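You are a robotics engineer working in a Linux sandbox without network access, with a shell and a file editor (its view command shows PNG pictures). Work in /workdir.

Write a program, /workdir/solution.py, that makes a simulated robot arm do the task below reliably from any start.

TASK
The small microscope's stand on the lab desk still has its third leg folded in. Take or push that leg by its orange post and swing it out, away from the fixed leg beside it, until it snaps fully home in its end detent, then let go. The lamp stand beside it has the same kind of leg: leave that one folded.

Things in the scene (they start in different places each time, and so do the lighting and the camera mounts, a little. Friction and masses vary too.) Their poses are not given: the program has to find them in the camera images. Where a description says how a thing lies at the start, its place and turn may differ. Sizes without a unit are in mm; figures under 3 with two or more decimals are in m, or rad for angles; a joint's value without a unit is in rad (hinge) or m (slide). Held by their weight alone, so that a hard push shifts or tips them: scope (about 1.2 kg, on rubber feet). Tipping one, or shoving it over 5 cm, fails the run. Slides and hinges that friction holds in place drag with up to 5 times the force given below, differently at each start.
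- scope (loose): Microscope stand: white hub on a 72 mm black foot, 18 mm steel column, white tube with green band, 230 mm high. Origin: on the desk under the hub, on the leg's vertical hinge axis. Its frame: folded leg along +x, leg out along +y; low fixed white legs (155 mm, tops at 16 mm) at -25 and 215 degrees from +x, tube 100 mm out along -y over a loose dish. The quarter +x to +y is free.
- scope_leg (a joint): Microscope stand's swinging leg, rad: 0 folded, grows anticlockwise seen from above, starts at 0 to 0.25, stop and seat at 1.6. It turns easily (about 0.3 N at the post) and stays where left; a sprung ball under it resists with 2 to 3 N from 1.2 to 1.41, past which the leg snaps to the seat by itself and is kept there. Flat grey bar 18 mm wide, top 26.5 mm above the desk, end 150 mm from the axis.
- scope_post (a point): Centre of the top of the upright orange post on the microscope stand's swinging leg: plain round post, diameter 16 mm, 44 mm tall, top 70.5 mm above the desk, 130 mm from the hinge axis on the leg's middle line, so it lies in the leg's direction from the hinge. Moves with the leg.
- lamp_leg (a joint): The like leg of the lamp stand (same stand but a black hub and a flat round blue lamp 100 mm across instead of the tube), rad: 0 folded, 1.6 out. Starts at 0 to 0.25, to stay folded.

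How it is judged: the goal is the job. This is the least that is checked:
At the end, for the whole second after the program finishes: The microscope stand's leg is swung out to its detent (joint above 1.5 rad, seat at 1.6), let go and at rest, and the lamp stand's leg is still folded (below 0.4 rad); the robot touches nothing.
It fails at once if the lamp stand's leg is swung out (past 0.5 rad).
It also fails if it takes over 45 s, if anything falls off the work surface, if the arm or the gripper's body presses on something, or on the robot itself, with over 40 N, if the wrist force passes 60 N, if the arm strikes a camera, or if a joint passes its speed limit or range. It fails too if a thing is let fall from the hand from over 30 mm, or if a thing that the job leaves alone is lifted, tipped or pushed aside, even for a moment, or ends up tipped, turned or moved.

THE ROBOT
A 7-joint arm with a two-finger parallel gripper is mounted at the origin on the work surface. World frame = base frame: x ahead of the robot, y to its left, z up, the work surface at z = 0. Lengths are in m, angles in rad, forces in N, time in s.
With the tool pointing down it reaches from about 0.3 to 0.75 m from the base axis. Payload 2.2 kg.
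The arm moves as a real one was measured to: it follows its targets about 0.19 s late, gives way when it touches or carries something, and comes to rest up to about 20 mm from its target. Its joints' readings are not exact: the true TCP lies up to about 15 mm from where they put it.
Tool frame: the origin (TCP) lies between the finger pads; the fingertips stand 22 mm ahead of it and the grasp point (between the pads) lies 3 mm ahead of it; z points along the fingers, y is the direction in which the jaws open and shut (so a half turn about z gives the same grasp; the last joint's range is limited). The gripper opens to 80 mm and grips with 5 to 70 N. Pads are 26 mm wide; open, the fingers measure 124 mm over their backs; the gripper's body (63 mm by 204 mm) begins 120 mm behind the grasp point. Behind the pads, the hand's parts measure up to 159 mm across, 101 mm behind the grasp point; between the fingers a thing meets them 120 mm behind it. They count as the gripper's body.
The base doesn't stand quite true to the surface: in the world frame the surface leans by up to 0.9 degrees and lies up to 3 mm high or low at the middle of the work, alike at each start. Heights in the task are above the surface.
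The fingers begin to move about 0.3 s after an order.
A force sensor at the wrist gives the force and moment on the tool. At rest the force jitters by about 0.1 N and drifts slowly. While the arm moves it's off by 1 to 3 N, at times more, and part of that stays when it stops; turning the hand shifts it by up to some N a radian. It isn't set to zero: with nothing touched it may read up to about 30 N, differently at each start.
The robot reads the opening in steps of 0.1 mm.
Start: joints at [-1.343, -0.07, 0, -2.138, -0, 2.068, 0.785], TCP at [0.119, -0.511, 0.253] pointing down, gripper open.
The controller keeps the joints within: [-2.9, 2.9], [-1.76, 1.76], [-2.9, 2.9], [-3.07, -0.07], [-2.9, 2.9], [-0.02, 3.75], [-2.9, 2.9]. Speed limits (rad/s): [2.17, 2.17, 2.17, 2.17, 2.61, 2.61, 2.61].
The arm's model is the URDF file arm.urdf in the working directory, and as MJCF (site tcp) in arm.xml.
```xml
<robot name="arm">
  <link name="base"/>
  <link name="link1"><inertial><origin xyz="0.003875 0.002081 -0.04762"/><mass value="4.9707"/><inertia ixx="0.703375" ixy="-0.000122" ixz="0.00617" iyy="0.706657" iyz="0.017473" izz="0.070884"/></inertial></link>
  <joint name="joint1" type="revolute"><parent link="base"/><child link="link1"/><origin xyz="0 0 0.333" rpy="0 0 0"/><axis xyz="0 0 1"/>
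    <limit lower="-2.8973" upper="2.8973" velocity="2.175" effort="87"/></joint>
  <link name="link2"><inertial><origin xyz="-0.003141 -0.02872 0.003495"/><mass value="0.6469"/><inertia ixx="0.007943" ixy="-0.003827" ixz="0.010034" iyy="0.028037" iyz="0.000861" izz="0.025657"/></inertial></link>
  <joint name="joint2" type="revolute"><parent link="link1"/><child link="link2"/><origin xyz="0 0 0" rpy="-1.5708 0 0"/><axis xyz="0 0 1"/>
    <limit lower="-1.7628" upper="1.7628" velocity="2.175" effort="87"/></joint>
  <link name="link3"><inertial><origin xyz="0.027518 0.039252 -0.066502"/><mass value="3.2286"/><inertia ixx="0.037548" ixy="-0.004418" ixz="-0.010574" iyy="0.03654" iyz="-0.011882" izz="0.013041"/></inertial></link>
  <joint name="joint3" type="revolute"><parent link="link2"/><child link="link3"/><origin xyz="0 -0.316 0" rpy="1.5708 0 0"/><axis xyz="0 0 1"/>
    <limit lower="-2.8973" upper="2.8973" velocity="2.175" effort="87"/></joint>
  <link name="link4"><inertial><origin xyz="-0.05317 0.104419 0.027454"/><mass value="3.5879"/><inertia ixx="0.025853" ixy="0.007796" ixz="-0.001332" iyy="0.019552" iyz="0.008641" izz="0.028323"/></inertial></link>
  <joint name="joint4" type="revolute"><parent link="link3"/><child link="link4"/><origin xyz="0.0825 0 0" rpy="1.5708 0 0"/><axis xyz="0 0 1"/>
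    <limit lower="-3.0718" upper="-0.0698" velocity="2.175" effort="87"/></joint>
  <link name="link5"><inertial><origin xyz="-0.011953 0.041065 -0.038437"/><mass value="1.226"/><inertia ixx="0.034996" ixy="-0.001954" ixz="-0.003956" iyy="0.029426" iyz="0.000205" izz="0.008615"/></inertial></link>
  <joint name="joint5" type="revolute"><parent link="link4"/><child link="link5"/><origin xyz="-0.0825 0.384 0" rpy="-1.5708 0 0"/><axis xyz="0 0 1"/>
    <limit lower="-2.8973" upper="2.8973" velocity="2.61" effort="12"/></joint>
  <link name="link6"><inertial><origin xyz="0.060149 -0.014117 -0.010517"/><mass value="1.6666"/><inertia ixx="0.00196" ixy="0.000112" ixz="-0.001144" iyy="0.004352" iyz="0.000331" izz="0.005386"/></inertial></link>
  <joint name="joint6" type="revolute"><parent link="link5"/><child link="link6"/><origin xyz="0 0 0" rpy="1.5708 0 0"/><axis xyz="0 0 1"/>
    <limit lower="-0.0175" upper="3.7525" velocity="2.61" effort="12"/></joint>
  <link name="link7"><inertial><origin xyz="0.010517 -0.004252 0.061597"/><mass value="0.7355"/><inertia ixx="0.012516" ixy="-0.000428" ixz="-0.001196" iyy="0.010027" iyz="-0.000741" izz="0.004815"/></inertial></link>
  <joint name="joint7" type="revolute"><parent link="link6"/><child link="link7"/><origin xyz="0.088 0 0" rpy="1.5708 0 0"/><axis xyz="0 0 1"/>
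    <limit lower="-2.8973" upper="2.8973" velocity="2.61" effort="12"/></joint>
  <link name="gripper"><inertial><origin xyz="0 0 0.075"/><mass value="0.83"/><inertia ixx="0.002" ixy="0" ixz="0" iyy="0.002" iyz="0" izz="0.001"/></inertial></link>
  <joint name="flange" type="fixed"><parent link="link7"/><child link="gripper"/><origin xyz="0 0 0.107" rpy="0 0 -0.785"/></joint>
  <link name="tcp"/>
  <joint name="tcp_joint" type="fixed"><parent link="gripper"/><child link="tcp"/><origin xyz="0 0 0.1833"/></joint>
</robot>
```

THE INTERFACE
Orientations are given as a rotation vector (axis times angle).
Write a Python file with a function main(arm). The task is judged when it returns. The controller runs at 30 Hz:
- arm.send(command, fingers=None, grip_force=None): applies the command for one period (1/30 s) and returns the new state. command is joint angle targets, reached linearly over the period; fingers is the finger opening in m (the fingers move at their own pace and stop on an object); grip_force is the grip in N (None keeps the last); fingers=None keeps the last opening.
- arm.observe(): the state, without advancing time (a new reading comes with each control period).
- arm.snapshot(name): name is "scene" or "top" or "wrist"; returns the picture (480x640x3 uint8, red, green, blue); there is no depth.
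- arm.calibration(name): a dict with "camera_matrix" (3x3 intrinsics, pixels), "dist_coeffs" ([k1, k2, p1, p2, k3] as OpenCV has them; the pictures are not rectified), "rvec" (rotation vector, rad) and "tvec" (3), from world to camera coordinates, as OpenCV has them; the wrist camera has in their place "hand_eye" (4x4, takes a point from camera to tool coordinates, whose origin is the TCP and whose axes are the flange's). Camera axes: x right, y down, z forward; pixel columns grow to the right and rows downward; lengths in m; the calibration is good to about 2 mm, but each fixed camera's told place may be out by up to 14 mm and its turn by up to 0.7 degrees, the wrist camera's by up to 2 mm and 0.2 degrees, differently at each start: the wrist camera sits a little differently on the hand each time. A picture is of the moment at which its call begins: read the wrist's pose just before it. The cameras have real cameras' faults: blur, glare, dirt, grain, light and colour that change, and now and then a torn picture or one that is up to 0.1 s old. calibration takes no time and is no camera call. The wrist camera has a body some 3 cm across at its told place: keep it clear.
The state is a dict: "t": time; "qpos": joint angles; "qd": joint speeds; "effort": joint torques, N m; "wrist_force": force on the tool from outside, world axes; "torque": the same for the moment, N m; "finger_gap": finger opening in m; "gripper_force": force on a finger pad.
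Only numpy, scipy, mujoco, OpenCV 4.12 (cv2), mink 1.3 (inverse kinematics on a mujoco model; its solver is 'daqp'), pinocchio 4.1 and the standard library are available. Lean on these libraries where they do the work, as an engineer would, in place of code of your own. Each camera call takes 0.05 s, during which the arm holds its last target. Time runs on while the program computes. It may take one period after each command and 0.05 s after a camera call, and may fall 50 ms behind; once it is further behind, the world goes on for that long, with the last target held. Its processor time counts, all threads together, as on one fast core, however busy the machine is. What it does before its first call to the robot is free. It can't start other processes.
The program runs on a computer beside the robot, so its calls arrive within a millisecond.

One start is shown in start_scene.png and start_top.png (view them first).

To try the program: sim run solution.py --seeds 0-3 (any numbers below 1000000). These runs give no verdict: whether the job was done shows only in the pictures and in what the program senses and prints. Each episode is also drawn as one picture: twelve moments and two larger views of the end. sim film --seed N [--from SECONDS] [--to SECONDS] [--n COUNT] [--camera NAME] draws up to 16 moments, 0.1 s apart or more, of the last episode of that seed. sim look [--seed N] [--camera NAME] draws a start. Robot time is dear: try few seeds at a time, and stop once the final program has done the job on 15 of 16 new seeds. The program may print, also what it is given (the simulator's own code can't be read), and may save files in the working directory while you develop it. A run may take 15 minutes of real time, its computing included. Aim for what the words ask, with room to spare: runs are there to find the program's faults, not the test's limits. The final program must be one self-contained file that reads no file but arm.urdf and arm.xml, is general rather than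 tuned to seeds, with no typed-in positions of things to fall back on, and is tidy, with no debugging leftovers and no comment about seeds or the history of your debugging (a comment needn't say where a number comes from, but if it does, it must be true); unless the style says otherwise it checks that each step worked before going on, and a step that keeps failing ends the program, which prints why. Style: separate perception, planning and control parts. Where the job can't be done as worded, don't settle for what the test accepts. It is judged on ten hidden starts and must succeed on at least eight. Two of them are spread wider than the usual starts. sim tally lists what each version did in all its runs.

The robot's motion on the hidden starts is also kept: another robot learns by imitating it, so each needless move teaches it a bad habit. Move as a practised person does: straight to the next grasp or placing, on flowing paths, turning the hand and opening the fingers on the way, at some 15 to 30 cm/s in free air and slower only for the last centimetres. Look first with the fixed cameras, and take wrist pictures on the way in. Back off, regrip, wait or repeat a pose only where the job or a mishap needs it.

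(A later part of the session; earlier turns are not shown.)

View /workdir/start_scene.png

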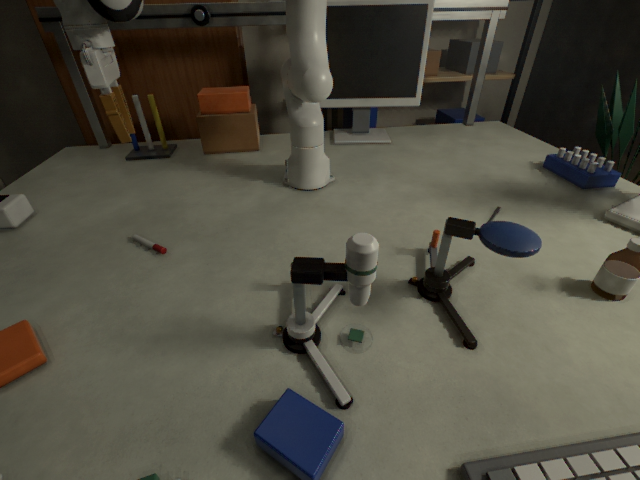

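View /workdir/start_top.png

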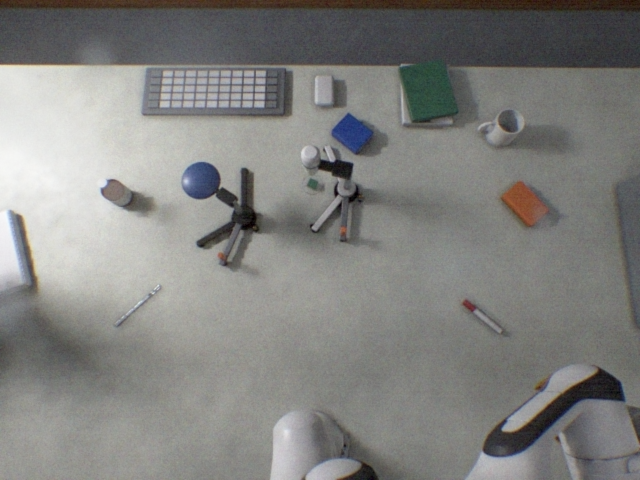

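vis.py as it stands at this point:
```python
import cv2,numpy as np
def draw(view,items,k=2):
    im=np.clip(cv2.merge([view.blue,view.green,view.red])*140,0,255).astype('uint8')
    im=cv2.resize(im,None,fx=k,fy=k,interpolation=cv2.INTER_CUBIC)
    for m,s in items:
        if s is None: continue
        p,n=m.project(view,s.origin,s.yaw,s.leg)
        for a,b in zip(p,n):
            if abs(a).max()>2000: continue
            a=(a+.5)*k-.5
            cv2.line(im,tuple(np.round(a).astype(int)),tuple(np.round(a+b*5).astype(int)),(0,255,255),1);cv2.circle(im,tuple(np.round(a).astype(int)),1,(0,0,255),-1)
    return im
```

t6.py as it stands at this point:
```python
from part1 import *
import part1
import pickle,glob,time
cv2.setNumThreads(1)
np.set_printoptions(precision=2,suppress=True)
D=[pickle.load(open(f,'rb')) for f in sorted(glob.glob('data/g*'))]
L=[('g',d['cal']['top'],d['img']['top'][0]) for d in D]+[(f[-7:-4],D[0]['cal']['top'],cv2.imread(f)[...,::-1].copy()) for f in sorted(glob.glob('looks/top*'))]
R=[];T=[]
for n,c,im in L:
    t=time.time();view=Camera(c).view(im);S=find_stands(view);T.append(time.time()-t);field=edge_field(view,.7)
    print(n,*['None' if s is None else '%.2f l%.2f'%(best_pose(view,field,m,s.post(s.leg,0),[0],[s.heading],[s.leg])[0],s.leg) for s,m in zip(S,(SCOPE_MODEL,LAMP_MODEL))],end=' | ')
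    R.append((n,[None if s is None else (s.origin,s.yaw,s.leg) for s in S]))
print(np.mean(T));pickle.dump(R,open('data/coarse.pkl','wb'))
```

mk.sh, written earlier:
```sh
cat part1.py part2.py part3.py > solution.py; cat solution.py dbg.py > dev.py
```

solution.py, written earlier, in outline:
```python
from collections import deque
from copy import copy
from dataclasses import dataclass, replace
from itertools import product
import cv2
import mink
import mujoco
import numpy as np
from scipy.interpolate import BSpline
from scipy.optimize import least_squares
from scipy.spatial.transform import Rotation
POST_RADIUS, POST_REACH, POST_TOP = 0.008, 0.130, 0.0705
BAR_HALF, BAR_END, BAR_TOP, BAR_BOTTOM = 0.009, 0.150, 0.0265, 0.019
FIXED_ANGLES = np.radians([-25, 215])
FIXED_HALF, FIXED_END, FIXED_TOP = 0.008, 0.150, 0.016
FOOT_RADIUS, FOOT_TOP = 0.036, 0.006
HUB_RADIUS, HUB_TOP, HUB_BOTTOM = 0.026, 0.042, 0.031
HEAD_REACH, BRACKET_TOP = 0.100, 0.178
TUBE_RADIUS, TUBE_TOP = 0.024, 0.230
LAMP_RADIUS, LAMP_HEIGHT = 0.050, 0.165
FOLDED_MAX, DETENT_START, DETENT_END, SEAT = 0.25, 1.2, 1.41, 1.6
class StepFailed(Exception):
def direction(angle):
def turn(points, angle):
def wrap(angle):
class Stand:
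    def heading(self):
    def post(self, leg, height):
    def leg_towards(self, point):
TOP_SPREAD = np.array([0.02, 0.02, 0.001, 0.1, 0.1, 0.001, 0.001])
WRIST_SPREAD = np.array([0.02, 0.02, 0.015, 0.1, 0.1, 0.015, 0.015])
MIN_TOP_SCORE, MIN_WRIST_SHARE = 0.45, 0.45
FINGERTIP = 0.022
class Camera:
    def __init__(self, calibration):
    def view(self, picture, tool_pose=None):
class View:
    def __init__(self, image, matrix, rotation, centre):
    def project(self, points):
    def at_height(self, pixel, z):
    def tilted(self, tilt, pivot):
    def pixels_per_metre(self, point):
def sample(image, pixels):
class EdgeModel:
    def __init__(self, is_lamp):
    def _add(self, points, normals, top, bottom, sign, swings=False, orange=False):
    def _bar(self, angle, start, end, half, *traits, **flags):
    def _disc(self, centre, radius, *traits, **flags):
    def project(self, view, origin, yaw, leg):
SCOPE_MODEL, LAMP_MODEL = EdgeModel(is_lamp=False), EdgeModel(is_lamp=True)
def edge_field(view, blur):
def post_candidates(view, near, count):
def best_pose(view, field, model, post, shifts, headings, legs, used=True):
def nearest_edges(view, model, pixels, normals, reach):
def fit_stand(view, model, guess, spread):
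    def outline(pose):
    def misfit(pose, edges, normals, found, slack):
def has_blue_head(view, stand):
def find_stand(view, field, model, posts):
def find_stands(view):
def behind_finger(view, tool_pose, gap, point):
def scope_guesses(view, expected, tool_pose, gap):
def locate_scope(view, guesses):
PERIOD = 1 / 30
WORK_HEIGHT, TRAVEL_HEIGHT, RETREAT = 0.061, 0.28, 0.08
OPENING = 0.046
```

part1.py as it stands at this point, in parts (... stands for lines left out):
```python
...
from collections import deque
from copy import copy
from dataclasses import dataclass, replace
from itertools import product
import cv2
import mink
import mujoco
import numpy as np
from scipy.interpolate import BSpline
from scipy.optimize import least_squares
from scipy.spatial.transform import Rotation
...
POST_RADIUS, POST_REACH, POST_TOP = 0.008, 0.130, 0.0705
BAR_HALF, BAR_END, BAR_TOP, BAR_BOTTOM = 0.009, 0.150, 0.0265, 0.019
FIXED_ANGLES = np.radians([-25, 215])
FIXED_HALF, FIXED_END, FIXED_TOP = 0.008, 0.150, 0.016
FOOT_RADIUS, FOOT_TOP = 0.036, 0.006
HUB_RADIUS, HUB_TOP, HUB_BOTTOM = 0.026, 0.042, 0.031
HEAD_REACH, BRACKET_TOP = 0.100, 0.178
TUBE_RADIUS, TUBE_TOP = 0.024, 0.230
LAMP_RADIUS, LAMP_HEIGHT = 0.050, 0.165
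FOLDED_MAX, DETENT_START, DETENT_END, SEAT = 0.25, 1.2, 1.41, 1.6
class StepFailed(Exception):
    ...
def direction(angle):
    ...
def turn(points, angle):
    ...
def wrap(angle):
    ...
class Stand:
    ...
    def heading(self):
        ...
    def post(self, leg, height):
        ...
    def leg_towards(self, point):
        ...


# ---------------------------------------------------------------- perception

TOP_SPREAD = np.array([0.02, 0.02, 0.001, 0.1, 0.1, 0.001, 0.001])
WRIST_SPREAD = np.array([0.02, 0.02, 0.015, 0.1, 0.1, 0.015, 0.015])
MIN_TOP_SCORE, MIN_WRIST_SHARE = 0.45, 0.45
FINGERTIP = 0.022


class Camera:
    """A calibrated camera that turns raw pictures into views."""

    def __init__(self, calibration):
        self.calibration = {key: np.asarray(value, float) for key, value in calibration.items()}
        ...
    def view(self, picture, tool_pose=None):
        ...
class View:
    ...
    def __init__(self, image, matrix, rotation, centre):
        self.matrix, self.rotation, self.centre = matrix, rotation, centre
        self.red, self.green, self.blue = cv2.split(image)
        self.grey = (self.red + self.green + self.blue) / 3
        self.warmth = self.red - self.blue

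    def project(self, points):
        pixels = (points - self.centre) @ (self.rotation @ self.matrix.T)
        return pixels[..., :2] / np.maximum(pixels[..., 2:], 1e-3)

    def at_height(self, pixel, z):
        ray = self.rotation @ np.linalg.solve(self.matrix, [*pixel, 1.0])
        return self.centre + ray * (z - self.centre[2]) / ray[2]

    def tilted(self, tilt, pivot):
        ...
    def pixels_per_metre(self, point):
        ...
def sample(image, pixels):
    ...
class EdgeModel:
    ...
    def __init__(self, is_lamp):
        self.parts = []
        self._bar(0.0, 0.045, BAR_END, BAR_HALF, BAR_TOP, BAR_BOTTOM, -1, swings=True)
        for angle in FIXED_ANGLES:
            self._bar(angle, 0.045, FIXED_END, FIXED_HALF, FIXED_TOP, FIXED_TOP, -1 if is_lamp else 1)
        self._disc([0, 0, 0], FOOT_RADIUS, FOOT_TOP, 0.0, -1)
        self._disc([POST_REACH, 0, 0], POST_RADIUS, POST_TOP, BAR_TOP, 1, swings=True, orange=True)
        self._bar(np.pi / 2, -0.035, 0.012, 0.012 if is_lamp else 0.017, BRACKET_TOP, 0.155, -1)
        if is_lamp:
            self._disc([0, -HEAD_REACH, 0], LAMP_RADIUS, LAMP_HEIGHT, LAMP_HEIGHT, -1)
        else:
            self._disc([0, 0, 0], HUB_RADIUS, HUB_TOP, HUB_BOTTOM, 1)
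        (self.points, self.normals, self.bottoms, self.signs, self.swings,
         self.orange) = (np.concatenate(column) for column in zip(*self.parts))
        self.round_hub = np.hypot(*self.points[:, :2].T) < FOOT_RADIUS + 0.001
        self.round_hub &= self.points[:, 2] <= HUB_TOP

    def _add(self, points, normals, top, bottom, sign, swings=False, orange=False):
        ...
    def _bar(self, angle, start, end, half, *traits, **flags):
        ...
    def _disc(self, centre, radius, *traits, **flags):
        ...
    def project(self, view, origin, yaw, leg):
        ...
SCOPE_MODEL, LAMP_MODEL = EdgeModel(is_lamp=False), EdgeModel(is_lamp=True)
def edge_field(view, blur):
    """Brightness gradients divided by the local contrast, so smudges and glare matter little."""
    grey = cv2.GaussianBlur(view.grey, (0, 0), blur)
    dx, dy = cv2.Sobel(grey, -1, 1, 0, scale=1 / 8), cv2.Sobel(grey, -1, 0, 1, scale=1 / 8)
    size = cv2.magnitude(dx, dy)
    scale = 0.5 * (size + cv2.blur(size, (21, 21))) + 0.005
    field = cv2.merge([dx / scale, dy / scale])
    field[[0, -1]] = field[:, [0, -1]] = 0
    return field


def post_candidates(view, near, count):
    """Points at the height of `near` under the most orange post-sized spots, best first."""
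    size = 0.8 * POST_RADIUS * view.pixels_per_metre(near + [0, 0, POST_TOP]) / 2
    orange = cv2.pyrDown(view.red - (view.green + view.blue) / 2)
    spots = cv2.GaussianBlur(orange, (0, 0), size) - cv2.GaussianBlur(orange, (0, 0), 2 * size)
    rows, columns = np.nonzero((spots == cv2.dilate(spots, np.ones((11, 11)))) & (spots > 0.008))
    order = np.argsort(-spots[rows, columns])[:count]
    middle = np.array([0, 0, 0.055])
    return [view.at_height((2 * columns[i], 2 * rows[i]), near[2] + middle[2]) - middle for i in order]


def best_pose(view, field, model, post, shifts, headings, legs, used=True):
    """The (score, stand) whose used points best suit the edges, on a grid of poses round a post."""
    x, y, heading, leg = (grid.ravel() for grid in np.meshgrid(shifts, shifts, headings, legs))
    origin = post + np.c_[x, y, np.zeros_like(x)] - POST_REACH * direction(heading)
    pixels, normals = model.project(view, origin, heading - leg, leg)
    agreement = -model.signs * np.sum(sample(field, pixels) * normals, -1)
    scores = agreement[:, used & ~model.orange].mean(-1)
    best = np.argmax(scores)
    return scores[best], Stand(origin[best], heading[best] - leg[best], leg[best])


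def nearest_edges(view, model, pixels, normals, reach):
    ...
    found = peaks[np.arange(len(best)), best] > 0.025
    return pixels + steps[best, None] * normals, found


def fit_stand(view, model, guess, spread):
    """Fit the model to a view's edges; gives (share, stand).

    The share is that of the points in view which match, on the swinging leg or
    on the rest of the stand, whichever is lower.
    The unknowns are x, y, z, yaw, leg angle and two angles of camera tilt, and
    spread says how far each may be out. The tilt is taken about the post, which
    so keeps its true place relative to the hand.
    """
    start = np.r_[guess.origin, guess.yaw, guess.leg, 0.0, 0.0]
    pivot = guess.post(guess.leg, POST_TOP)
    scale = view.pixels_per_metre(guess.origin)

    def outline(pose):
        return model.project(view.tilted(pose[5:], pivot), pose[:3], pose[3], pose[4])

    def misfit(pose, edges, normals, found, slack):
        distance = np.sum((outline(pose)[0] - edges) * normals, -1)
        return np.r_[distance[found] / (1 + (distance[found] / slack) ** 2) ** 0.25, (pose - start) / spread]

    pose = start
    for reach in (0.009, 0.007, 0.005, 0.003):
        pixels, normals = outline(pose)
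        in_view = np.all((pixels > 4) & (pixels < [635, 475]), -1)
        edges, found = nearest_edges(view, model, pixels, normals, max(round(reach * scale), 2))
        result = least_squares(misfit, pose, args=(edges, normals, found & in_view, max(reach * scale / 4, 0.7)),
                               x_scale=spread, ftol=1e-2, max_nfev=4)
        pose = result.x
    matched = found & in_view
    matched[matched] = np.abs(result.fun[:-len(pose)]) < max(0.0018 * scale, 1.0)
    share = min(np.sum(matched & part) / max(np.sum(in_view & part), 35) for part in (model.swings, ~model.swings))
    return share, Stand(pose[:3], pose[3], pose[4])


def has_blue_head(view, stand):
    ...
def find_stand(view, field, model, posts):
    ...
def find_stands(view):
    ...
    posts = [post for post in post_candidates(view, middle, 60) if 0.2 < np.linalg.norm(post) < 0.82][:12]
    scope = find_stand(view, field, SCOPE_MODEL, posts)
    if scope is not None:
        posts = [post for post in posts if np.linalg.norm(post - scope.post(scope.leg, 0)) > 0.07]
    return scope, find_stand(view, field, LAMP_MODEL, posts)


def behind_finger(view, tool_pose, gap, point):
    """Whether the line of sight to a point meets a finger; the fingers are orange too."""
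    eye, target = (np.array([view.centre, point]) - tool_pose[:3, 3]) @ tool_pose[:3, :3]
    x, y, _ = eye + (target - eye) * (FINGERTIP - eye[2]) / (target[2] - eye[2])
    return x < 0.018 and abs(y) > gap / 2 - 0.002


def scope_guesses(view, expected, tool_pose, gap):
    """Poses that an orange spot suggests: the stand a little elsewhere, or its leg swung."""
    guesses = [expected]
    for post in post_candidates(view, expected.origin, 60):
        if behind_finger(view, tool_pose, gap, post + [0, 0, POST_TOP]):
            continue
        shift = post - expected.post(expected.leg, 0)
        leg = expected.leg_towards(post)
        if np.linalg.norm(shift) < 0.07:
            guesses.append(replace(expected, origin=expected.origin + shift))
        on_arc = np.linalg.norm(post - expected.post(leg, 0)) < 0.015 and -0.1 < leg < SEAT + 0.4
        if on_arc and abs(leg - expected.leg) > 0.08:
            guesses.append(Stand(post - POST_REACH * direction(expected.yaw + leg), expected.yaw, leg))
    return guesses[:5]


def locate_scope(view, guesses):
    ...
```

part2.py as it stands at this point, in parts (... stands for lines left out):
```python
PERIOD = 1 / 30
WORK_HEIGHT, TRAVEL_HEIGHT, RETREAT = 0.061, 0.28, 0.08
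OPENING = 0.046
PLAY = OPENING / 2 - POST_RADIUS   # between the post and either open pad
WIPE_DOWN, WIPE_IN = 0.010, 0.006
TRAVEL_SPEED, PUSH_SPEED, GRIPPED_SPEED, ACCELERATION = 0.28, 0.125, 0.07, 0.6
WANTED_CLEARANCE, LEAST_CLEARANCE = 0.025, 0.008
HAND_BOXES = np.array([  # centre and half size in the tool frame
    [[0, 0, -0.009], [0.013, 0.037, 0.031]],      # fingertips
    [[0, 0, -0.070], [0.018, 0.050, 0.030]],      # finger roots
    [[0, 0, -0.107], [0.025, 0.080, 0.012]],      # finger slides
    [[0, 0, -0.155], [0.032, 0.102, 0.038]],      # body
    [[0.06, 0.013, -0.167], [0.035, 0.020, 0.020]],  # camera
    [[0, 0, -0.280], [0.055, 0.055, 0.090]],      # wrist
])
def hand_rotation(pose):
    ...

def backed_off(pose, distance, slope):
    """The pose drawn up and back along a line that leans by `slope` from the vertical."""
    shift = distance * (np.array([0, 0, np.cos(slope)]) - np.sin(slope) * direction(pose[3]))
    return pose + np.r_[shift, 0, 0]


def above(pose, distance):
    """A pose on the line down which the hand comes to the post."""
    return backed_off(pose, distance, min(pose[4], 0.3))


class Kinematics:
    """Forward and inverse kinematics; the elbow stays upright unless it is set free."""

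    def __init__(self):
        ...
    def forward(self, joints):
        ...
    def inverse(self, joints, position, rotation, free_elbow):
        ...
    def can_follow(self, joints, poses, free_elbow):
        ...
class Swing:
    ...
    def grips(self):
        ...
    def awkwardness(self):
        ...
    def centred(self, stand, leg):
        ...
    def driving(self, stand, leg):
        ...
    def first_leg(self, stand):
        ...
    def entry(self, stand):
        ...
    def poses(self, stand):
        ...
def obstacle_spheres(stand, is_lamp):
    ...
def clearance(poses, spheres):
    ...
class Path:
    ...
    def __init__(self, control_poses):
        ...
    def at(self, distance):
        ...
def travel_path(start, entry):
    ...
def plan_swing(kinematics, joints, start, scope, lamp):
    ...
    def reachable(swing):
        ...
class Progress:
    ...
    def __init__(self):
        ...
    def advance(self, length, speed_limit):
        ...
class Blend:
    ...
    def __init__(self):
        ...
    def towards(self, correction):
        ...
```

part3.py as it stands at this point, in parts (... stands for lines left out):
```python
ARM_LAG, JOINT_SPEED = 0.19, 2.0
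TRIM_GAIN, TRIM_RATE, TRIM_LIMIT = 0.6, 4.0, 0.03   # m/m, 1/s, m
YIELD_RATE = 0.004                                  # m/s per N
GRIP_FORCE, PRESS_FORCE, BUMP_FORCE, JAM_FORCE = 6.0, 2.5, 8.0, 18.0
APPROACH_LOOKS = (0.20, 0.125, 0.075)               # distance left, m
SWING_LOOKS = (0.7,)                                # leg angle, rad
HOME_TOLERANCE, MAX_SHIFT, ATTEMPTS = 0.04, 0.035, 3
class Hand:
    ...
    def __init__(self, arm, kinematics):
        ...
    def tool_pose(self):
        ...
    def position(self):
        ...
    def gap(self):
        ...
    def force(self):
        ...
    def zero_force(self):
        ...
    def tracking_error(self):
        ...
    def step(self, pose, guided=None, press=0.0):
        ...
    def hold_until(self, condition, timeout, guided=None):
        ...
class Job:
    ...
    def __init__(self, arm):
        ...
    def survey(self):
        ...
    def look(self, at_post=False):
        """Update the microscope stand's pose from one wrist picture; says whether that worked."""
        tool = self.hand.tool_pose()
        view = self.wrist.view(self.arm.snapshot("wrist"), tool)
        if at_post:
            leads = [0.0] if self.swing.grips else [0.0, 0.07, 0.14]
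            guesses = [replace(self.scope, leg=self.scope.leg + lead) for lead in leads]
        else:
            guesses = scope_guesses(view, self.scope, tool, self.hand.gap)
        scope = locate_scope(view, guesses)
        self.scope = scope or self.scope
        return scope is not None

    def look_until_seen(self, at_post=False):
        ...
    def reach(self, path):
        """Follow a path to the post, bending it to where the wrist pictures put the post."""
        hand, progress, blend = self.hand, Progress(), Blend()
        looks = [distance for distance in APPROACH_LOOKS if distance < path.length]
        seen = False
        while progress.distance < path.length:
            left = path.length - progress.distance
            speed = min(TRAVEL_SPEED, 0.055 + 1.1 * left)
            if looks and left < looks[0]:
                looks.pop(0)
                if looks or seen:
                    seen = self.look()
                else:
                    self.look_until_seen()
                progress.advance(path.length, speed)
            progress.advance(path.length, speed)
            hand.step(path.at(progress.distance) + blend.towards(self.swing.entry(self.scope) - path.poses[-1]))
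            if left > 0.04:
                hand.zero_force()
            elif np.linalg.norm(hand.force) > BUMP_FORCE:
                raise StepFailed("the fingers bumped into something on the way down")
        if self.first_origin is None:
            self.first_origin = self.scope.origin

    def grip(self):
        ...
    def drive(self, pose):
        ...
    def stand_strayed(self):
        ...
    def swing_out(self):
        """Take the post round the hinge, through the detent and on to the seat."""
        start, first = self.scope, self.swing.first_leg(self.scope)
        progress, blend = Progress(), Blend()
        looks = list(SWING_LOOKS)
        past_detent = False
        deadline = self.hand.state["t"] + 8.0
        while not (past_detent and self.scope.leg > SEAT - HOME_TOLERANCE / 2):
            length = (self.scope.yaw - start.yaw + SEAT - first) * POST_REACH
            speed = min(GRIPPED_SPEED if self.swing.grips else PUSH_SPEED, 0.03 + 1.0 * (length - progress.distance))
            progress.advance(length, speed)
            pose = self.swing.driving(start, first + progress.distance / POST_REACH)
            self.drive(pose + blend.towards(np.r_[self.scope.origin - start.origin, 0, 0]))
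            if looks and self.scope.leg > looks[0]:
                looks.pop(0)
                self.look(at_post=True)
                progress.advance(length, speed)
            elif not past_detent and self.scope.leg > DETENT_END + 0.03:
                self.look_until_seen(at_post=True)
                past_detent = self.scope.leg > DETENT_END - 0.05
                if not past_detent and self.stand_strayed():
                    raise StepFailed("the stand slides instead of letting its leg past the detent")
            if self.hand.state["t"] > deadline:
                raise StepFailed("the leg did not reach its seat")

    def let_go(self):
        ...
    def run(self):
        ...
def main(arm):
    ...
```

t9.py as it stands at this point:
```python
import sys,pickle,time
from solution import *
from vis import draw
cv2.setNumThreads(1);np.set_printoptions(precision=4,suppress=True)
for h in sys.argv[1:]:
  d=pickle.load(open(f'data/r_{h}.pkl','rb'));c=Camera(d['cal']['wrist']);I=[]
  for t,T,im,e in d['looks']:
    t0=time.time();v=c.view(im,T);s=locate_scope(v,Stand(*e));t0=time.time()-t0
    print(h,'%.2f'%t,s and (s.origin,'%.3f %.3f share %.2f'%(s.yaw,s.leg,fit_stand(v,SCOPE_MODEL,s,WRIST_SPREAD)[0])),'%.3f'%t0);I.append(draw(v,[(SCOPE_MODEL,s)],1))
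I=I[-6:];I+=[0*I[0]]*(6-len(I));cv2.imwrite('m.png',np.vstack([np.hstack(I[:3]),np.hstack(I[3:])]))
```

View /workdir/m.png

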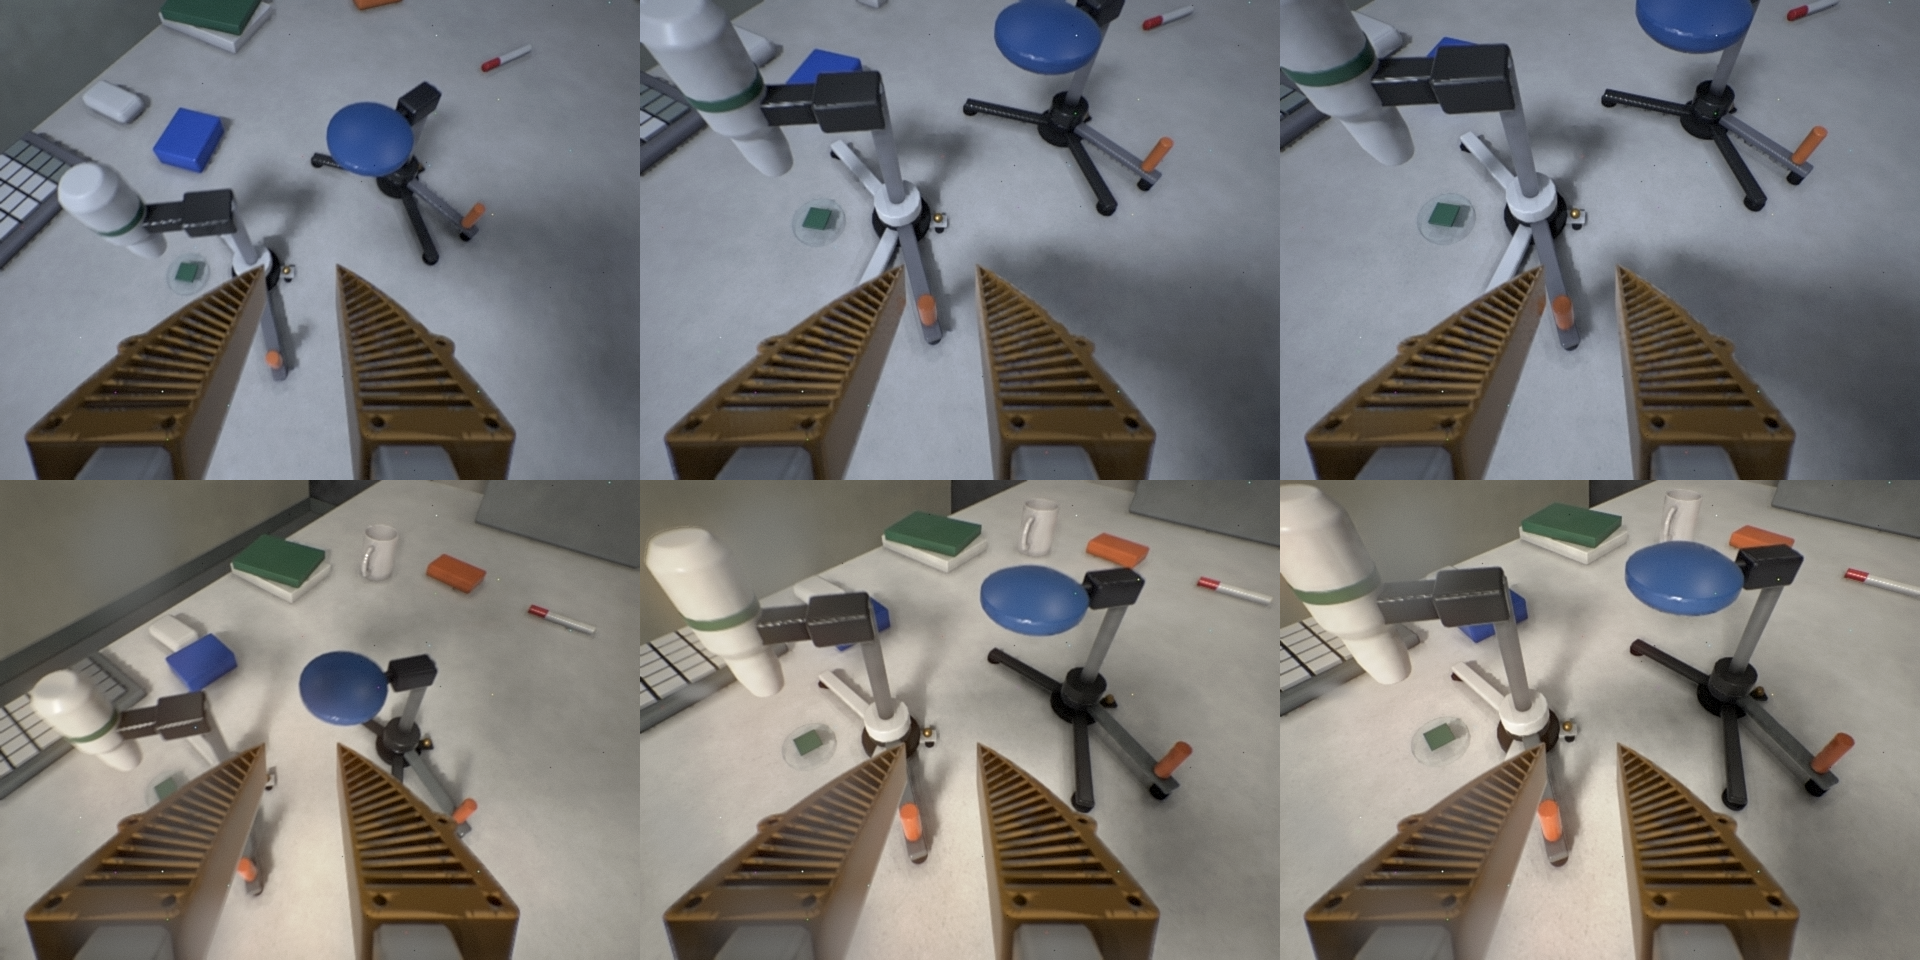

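```bash
cd /workdir; python3 - <<'E'
s=open('part1.py').read()
a=s.index("def behind_finger");b=s.index("def scope_guesses")
s=s[:a]+s[b:]
s=s.replace("def scope_guesses(view, expected, tool_pose, gap)","def scope_guesses(view, expected)").replace("""        if behind_finger(view, tool_pose, gap, post + [0, 0, POST_TOP]):
            continue
""","").replace("expected.origin, 60)","expected.origin, 20)")
s=s.replace("FINGERTIP = 0.022\n","""FINGER_CORNERS = np.array(  # in the tool frame, with y measured from the pad
    [(x, y, z) for x in (-0.014, 0.014) for y, z in ((0, 0.023), (0.004, 0.023), (0, -0.1), (0.036, -0.1))])
""")
s=s.replace("""        self.warmth = self.red - self.blue
""","""        self.warmth = self.red - self.blue
        self.visible = np.pad(np.ones(np.subtract(self.grey.shape, 8), np.float32), 4)

    def hide_fingers(self, tool_pose, gap):
        for side in (-1, 1):
            corners = (FINGER_CORNERS + [0, gap / 2, 0]) * [1, side, 1]
            pixels = self.project(corners @ tool_pose[:3, :3].T + tool_pose[:3, 3])
            outline = cv2.convexHull(pixels.astype(np.int32))
            cv2.fillConvexPoly(self.visible, outline, 0)
            cv2.polylines(self.visible, [outline], True, 0, thickness=7)
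""")
s=s.replace("""    field = cv2.merge([dx / scale, dy / scale])
    field[[0, -1]] = field[:, [0, -1]] = 0
    return field""","""    return cv2.merge([dx * weight, dy * weight])""").replace("    scale = 0.5 * (size + cv2.blur(size, (21, 21))) + 0.005","    weight = view.visible / (0.5 * (size + cv2.blur(size, (21, 21))) + 0.005)")
s=s.replace("cv2.pyrDown(view.red - (view.green + view.blue) / 2)","cv2.pyrDown(view.visible * (view.red - (view.green + view.blue) / 2))")
s=s.replace("np.all((pixels > 4) & (pixels < [635, 475]), -1)","sample(view.visible, pixels) > 0.5")
open('part1.py','w').write(s)
s=open('part2.py').read()
s=s.replace('''def above(pose, distance):
    """A pose on the line down which the hand comes to the post."""
    return backed_off(pose, distance, min(pose[4], 0.3))''','''def above(pose, height):
    """A pose on the line down which the hand comes to the post."""
    slope = min(pose[4], 0.6)
    return backed_off(pose, height / np.cos(slope), slope)''')
open('part2.py','w').write(s)
s=open('part3.py').read()
s=s.replace("self.scope, tool, self.hand.gap)","self.scope)").replace("""tool)
        if at_post""","""tool)
        view.hide_fingers(tool, self.hand.gap)
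        if at_post""")
open('part3.py','w').write(s)
s=open('vis.py').read()
s=s.replace("*140,","*(80+60*view.visible[...,None]),");open('vis.py','w').write(s)
s=open('t9.py').read()
s=s.replace("im,e in","im,e,r in").replace("s=locate_scope(v,Stand(*e))","v.hide_fingers(T,[x for x in d['steps'] if x['t']<=t+1e-6][-1]['finger_gap']);s=locate_scope(v,scope_guesses(v,Stand(*e)))").replace("I=I[-6:]","I=I[:5]+I[-1:]")
open('t9.py','w').write(s)
E
sh mk.sh; python3 t9.py 47d07 2b8cd 76599
```

View /workdir/m.png

```text
47d07 2.43 (array([ 0.586 , -0.1658,  0.0046]), '2.451 0.201 share 0.77') 0.038
47d07 2.78 (array([ 0.5878, -0.165 ,  0.0051]), '2.445 0.204 share 0.79') 0.033
47d07 3.10 (array([ 0.5868, -0.1637,  0.0034]), '2.445 0.202 share 0.82') 0.032
47d07 4.85 (array([ 0.5825, -0.1628,  0.0025]), '2.444 0.693 share 0.80') 0.030
47d07 5.97 (array([ 0.5789, -0.1665,  0.0034]), '2.447 1.432 share 0.83') 0.031
47d07 7.28 (array([ 0.5799, -0.1677,  0.0082]), '2.441 1.601 share 0.82') 0.030
2b8cd 3.98 None 0.032
2b8cd 4.33 None 0.034
2b8cd 4.65 None 0.031
2b8cd 4.70 None 0.033
2b8cd 4.75 None 0.034
2b8cd 4.80 None 0.033
2b8cd 4.85 None 0.032
2b8cd 4.90 None 0.031
2b8cd 6.12 None 0.030
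2b8cd 6.17 None 0.030
2b8cd 6.22 None 0.029
2b8cd 6.27 None 0.031
2b8cd 6.32 None 0.030
2b8cd 6.37 None 0.030
76599 3.73 None 0.032
76599 4.08 None 0.031
76599 4.39 None 0.030
76599 4.44 None 0.034
76599 4.49 None 0.032
76599 4.54 None 0.035
76599 4.59 None 0.031
76599 4.64 (array([0.6803, 0.1282, 0.0045]), '2.484 0.126 share 0.49') 0.030
76599 5.59 None 0.029
76599 5.64 None 0.039
76599 5.69 None 0.031
76599 5.74 None 0.036
76599 5.79 None 0.029
76599 5.84 None 0.030
```

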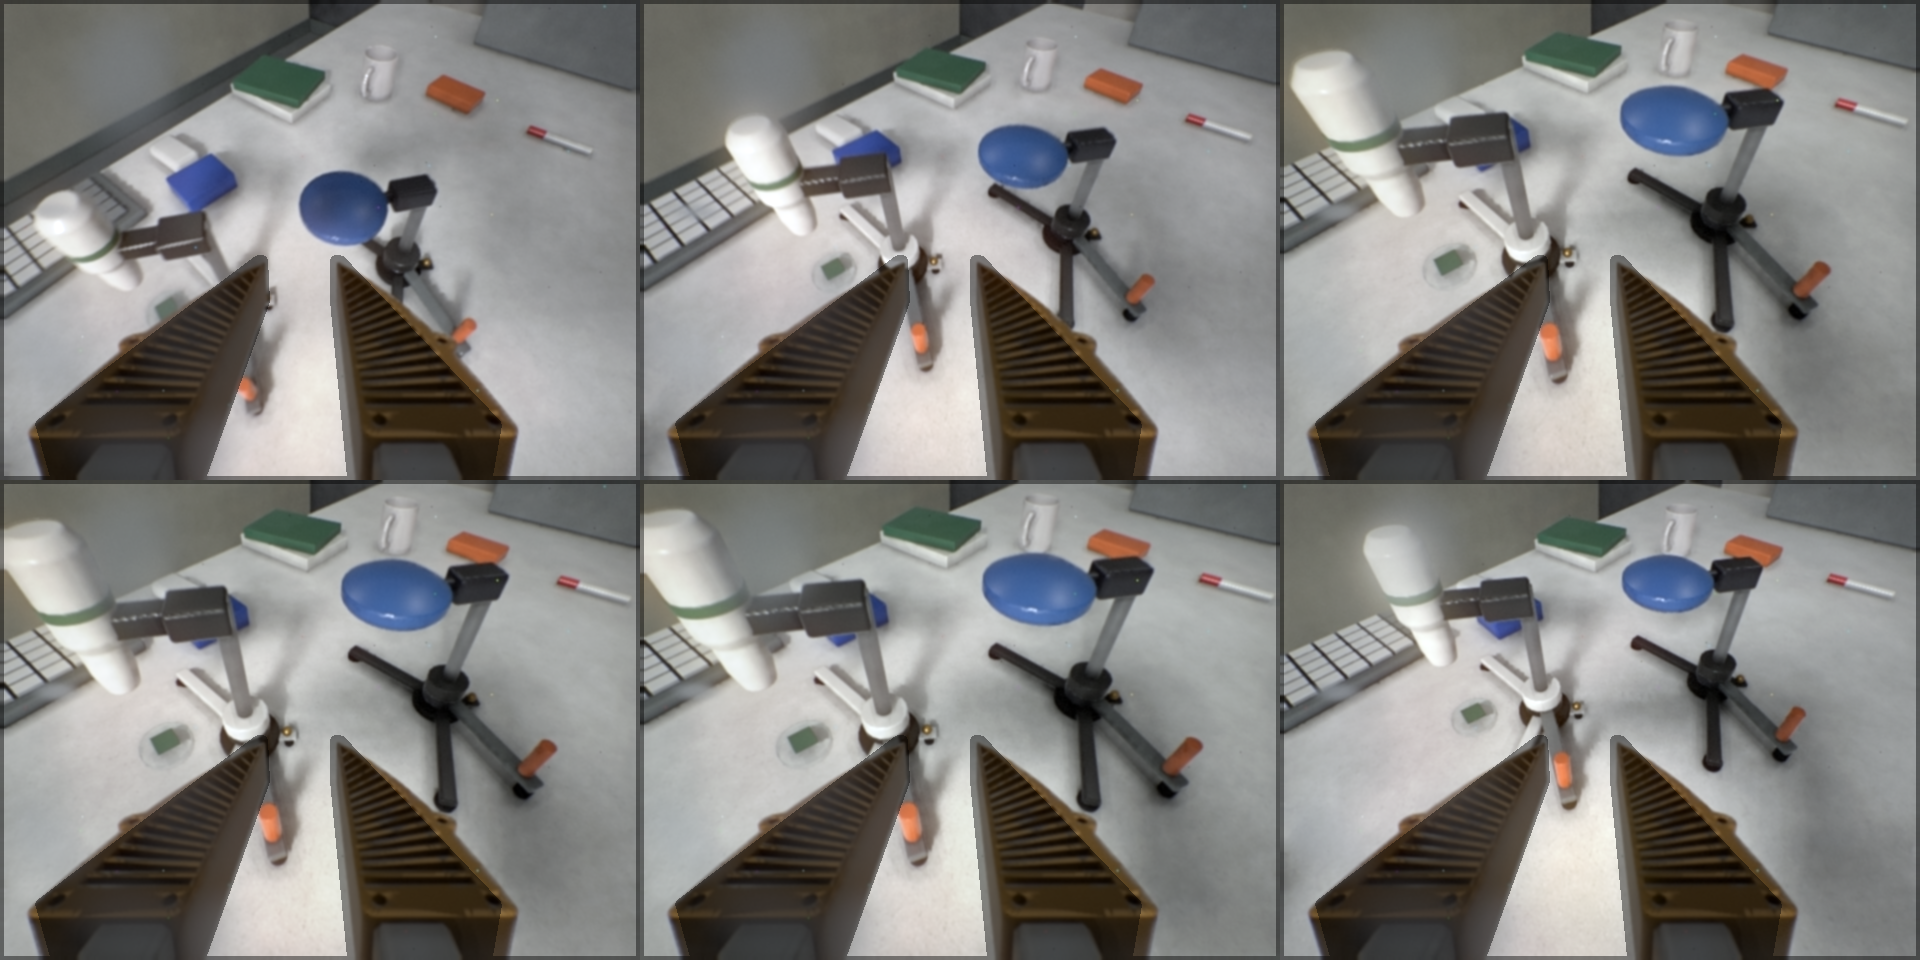

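```bash
cd /workdir; cat > t10.py <<'E'
import sys,pickle,time,solution
from solution import *
from vis import draw
solution.MIN_WRIST_SHARE=-1
np.set_printoptions(precision=4,suppress=True);I=[]
for h in ('2b8cd','76599'):
  d=pickle.load(open(f'data/r_{h}.pkl','rb'));c=Camera(d['cal']['wrist'])
  for i in (1,7,13):
    t,T,im,e,r=d['looks'][i];v=c.view(im,T);v.hide_fingers(T,.046);G=scope_guesses(v,Stand(*e));s=locate_scope(v,G)
    print([g.post(g.leg,0) for g in G],s,fit_stand(v,SCOPE_MODEL,s,WRIST_SPREAD)[0]);I.append(draw(v,[(SCOPE_MODEL,s)],2.5)[50:1000,250:880])
cv2.imwrite('m.png',np.vstack([np.hstack(I[:3]),np.hstack(I[3:])]))
E
python3 t10.py
```

View /workdir/m.png

```text
[array([ 0.4892,  0.211 , -0.    ]), array([ 0.5069,  0.2135, -0.    ]), array([ 0.5069,  0.2135, -0.    ])] Stand(origin=array([0.6016, 0.1272, 0.0021]), yaw=np.float64(2.2068107147801634), leg=np.float64(0.33833873371243234)) 0.3181818181818182
[array([ 0.4892,  0.211 , -0.    ]), array([ 0.5056,  0.2138, -0.    ]), array([ 0.5056,  0.2138, -0.    ])] Stand(origin=array([0.5999, 0.1288, 0.0021]), yaw=np.float64(2.2105986070454957), leg=np.float64(0.33196604441672434)) 0.3409090909090909
[array([ 0.4892,  0.211 , -0.    ]), array([ 0.509 ,  0.2123, -0.    ]), array([ 0.509 ,  0.2123, -0.    ])] Stand(origin=array([0.5998, 0.1301, 0.0049]), yaw=np.float64(2.2032930914898015), leg=np.float64(0.31470277597157686)) 0.3409090909090909
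[array([ 0.5555,  0.1751, -0.0001]), array([ 0.5759,  0.1907, -0.0001]), array([ 0.5759,  0.1907, -0.0001])] Stand(origin=array([0.6642, 0.1156, 0.0132]), yaw=np.float64(2.5856197716462415), leg=np.float64(-0.006391011717606547)) 0.4146341463414634
[array([ 0.5555,  0.1751, -0.0001]), array([ 0.5747,  0.1921, -0.0001]), array([ 0.5747,  0.1921, -0.0001])] Stand(origin=array([0.6803, 0.1282, 0.0045]), yaw=np.float64(2.483814577938734), leg=np.float64(0.1258075321074333)) 0.4857142857142857
[array([ 0.5555,  0.1751, -0.0001]), array([ 0.5751,  0.1922, -0.0001]), array([ 0.5751,  0.1922, -0.0001])] Stand(origin=array([ 0.6723,  0.1099, -0.0011]), yaw=np.float64(2.5768037505333163), leg=np.float64(-0.001746417447591131)) 0.46835443037974683
```

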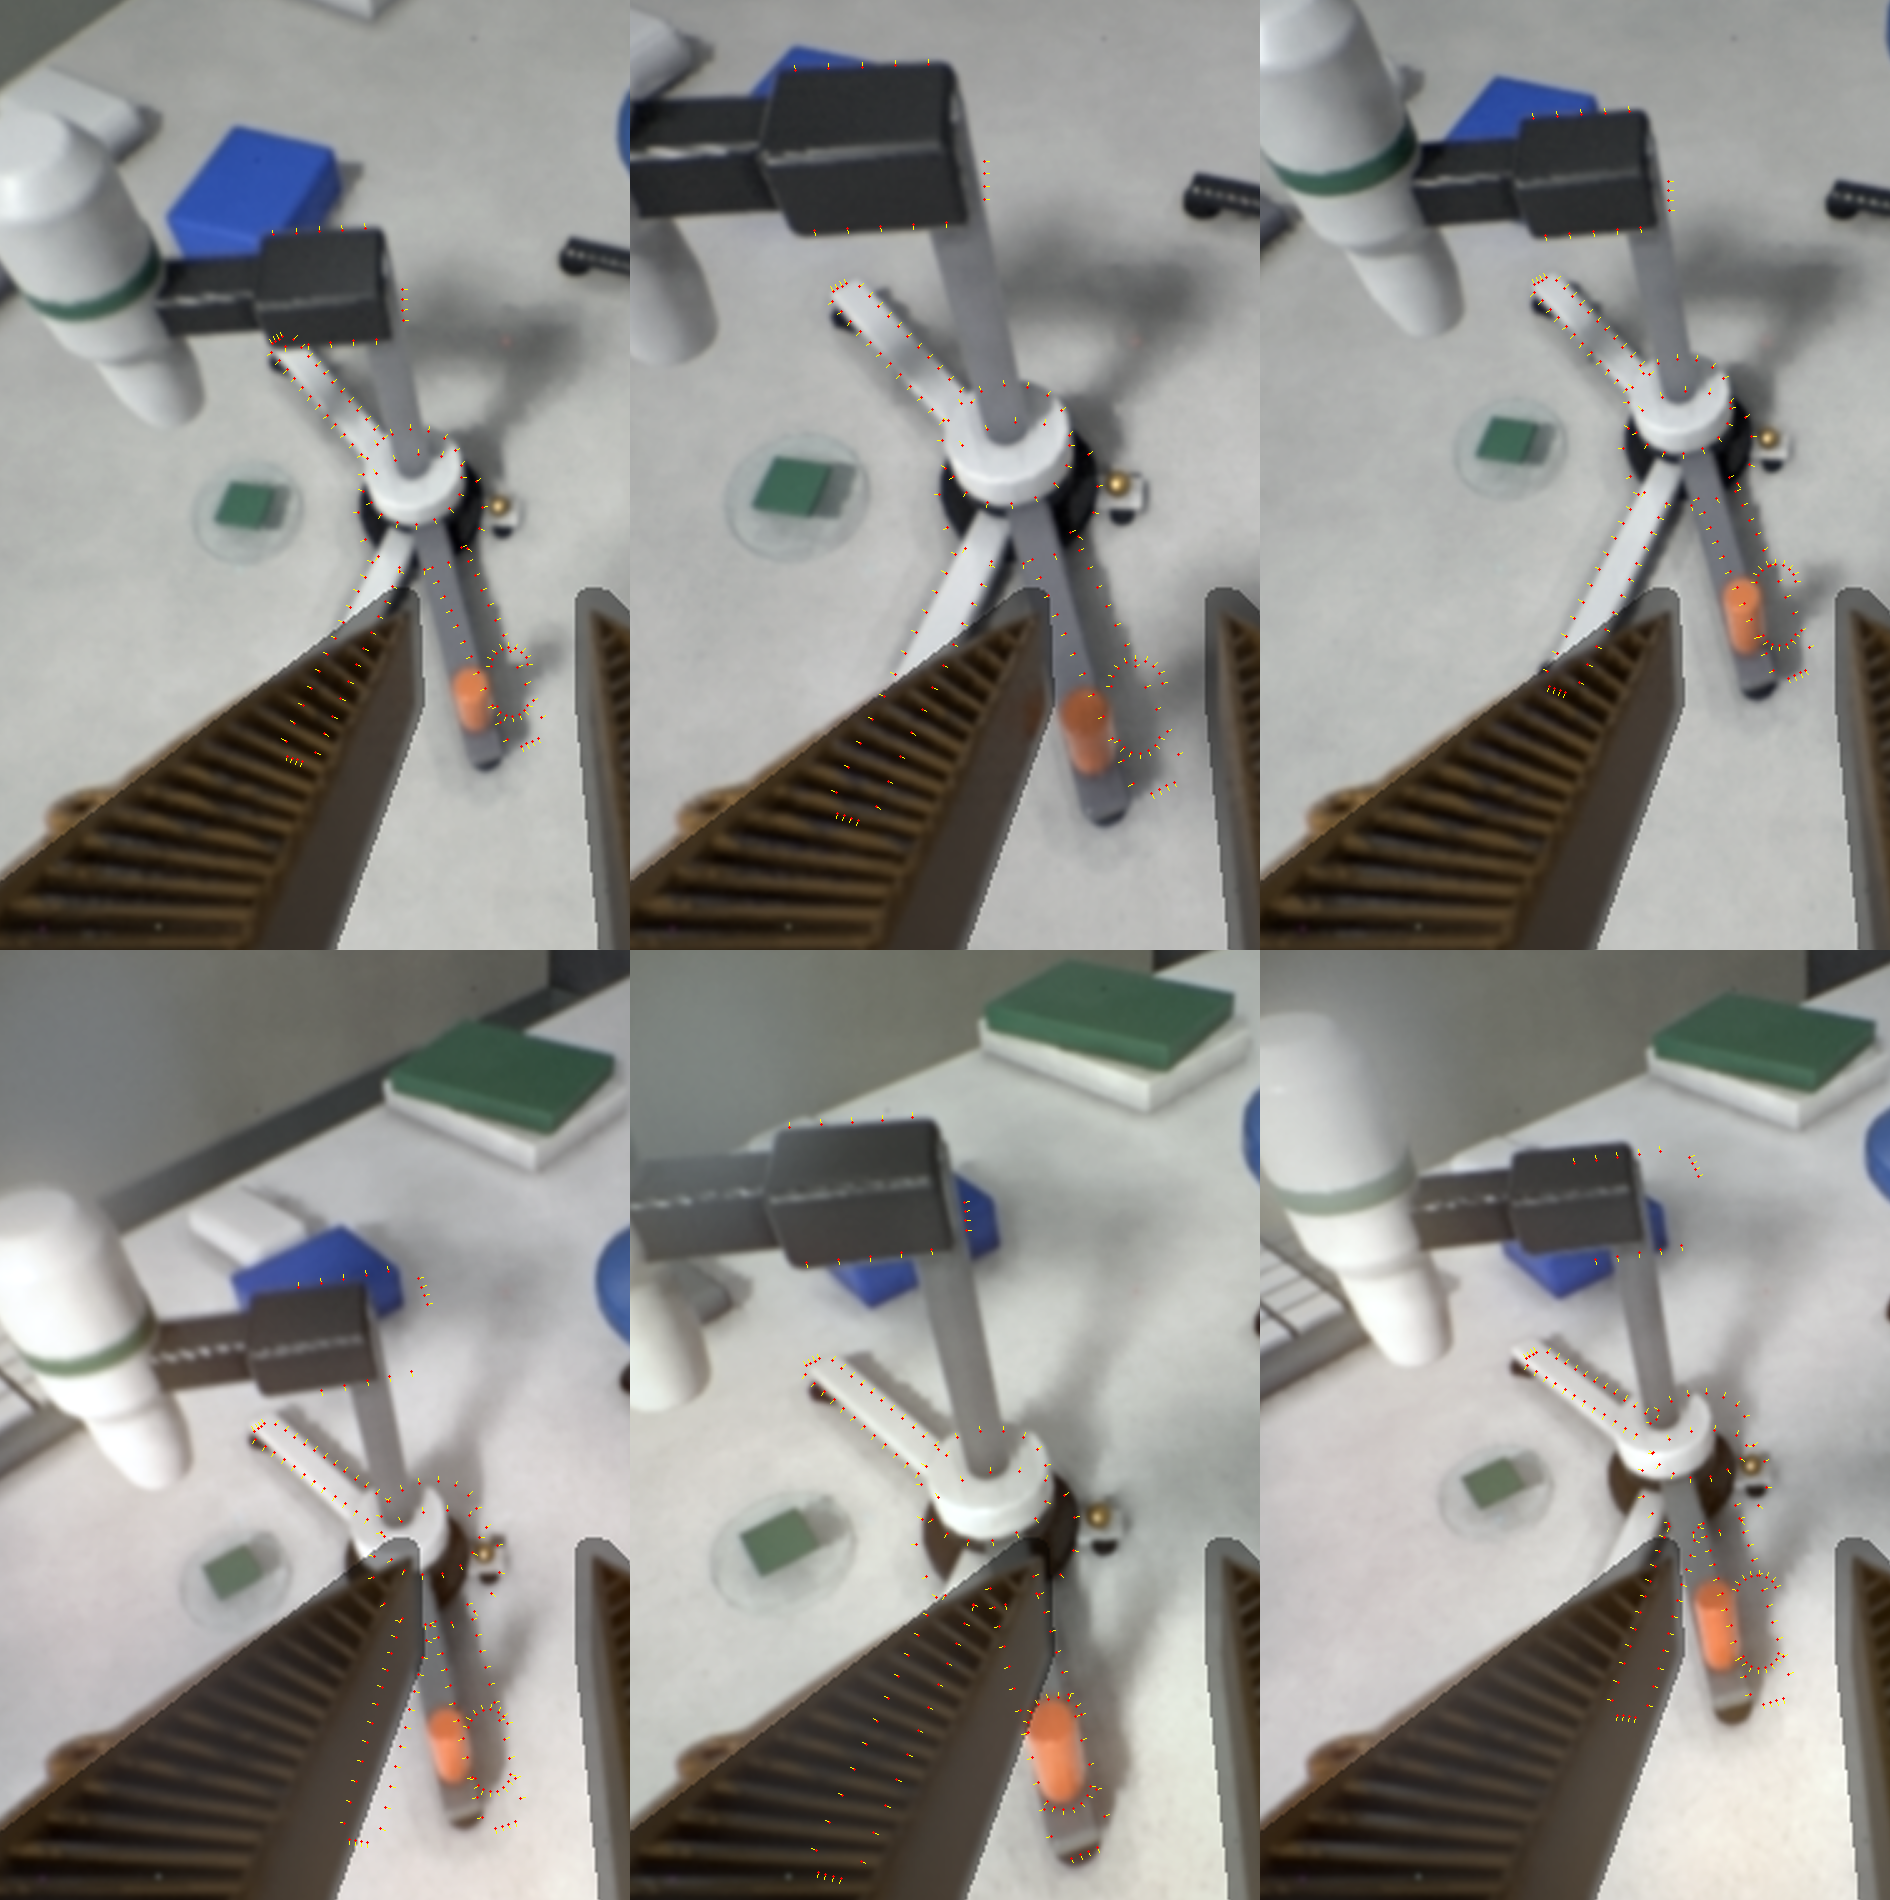

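```bash
cd /workdir; python3 - <<'E'
s=open('part1.py').read()
s=s.replace("""    scores = agreement[:, used & ~model.orange].mean(-1)
""","""    rim, outward = pixels[:, model.orange], 0.003 * view.pixels_per_metre(post) * normals[:, model.orange]
    contrast = sample(view.warmth, rim - outward) - sample(view.warmth, rim + outward)
    agreement[:, model.orange] = 2 * np.tanh(contrast / 0.15) * sample(view.visible, rim)
    scores = agreement[:, used].mean(-1)
""").replace("used=True","used=slice(None)")
s=s.replace("""    share = min(np.sum(matched & part) / max(np.sum(in_view & part), 35) for part in (model.swings, ~model.swings))""","""    share = min(np.sum(matched & part) / max(np.sum(in_view & part), np.sum(part) / 3)
                for part in (model.orange, ~model.swings))""").replace("on the swinging leg or\n    on the rest of the stand","on the post or\n    on the stand's fixed parts").replace("-0.035, 0.012,","-0.035, 0.008,")
open('part1.py','w').write(s)
E
sh mk.sh; python3 t9.py 47d07 b5927 a197b 2b8cd 76599; python3 t6.py | tr '|' '\n' | awk '$2<0.7||$4<0.8||/None/'
```

```text
47d07 2.43 (array([ 0.5863, -0.1637,  0.0001]), '2.443 0.210 share 0.75') 0.040
47d07 2.78 (array([ 0.5877, -0.1651,  0.0052]), '2.446 0.203 share 0.80') 0.034
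47d07 3.10 (array([ 0.5867, -0.1638,  0.0032]), '2.444 0.203 share 0.81') 0.035
47d07 4.85 (array([ 0.5825, -0.1628,  0.0026]), '2.444 0.694 share 0.85') 0.029
47d07 5.97 (array([ 0.5789, -0.1666,  0.0034]), '2.447 1.433 share 0.87') 0.031
47d07 7.28 (array([ 0.5791, -0.1689,  0.0047]), '2.443 1.597 share 0.85') 0.030
b5927 3.23 (array([0.4935, 0.0948, 0.0019]), '2.155 0.176 share 0.86') 0.028
b5927 3.58 (array([0.4938, 0.0964, 0.0044]), '2.153 0.173 share 0.78') 0.026
b5927 3.89 (array([0.4925, 0.0973, 0.005 ]), '2.149 0.170 share 0.78') 0.028
b5927 5.64 (array([0.4886, 0.0978, 0.0037]), '2.162 0.680 share 0.91') 0.028
b5927 6.83 (array([0.4868, 0.0941, 0.0027]), '2.171 1.417 share 0.91') 0.028
b5927 8.21 (array([0.4882, 0.0909, 0.0046]), '2.159 1.596 share 0.79') 0.031
a197b 3.48 (array([0.5162, 0.2586, 0.0052]), '2.690 0.249 share 0.56') 0.031
a197b 3.80 (array([0.5168, 0.2602, 0.0072]), '2.686 0.251 share 0.77') 0.029
a197b 4.12 (array([0.5161, 0.259 , 0.0106]), '2.685 0.243 share 0.78') 0.026
a197b 5.83 (array([0.5119, 0.2585, 0.0077]), '2.689 0.707 share 0.87') 0.029
a197b 6.95 (array([0.5103, 0.2551, 0.0048]), '2.680 1.442 share 0.90') 0.031
a197b 8.20 (array([0.5127, 0.2536, 0.0073]), '2.688 1.580 share 0.85') 0.032
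2b8cd 3.98 (array([0.5968, 0.1262, 0.0048]), '2.233 0.167 share 0.52') 0.036
2b8cd 4.33 (array([0.5991, 0.1297, 0.0044]), '2.210 0.192 share 0.75') 0.037
2b8cd 4.65 (array([0.5978, 0.1291, 0.0019]), '2.207 0.188 share 0.84') 0.032
2b8cd 4.70 (array([0.5975, 0.1292, 0.0016]), '2.206 0.189 share 0.81') 0.032
2b8cd 4.75 (array([0.5975, 0.1295, 0.0022]), '2.203 0.195 share 0.81') 0.033
2b8cd 4.80 (array([0.5975, 0.1295, 0.0019]), '2.207 0.190 share 0.86') 0.032
2b8cd 4.85 (array([0.5973, 0.1298, 0.002 ]), '2.210 0.188 share 0.87') 0.031
2b8cd 4.90 None 0.033
2b8cd 6.12 (array([0.5985, 0.1297, 0.0043]), '2.205 0.190 share 0.69') 0.031
2b8cd 6.17 (array([0.5984, 0.1299, 0.0043]), '2.205 0.192 share 0.62') 0.033
2b8cd 6.22 (array([0.5988, 0.1294, 0.0039]), '2.207 0.188 share 0.87') 0.029
2b8cd 6.27 (array([0.5982, 0.1301, 0.0046]), '2.203 0.192 share 0.62') 0.035
2b8cd 6.32 (array([0.599 , 0.1292, 0.0037]), '2.206 0.191 share 0.75') 0.030
2b8cd 6.37 (array([0.5988, 0.1294, 0.004 ]), '2.205 0.191 share 0.81') 0.032
76599 3.73 None 0.035
76599 4.08 None 0.031
76599 4.39 (array([0.6801, 0.1262, 0.0041]), '2.486 0.108 share 0.62') 0.032
76599 4.44 (array([0.6806, 0.126 , 0.0034]), '2.488 0.106 share 0.69') 0.036
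76599 4.49 None 0.034
76599 4.54 (array([ 0.6824,  0.1251, -0.0049]), '2.488 0.106 share 0.56') 0.030
76599 4.59 None 0.032
76599 4.64 (array([0.6802, 0.1264, 0.0036]), '2.491 0.096 share 0.90') 0.032
76599 5.59 None 0.031
76599 5.64 None 0.040
76599 5.69 None 0.032
76599 5.74 None 0.039
76599 5.79 None 0.035
76599 5.84 None 0.034
 105 0.68 l0.07 1.04 l0.07 
 0.2813058432410745
```

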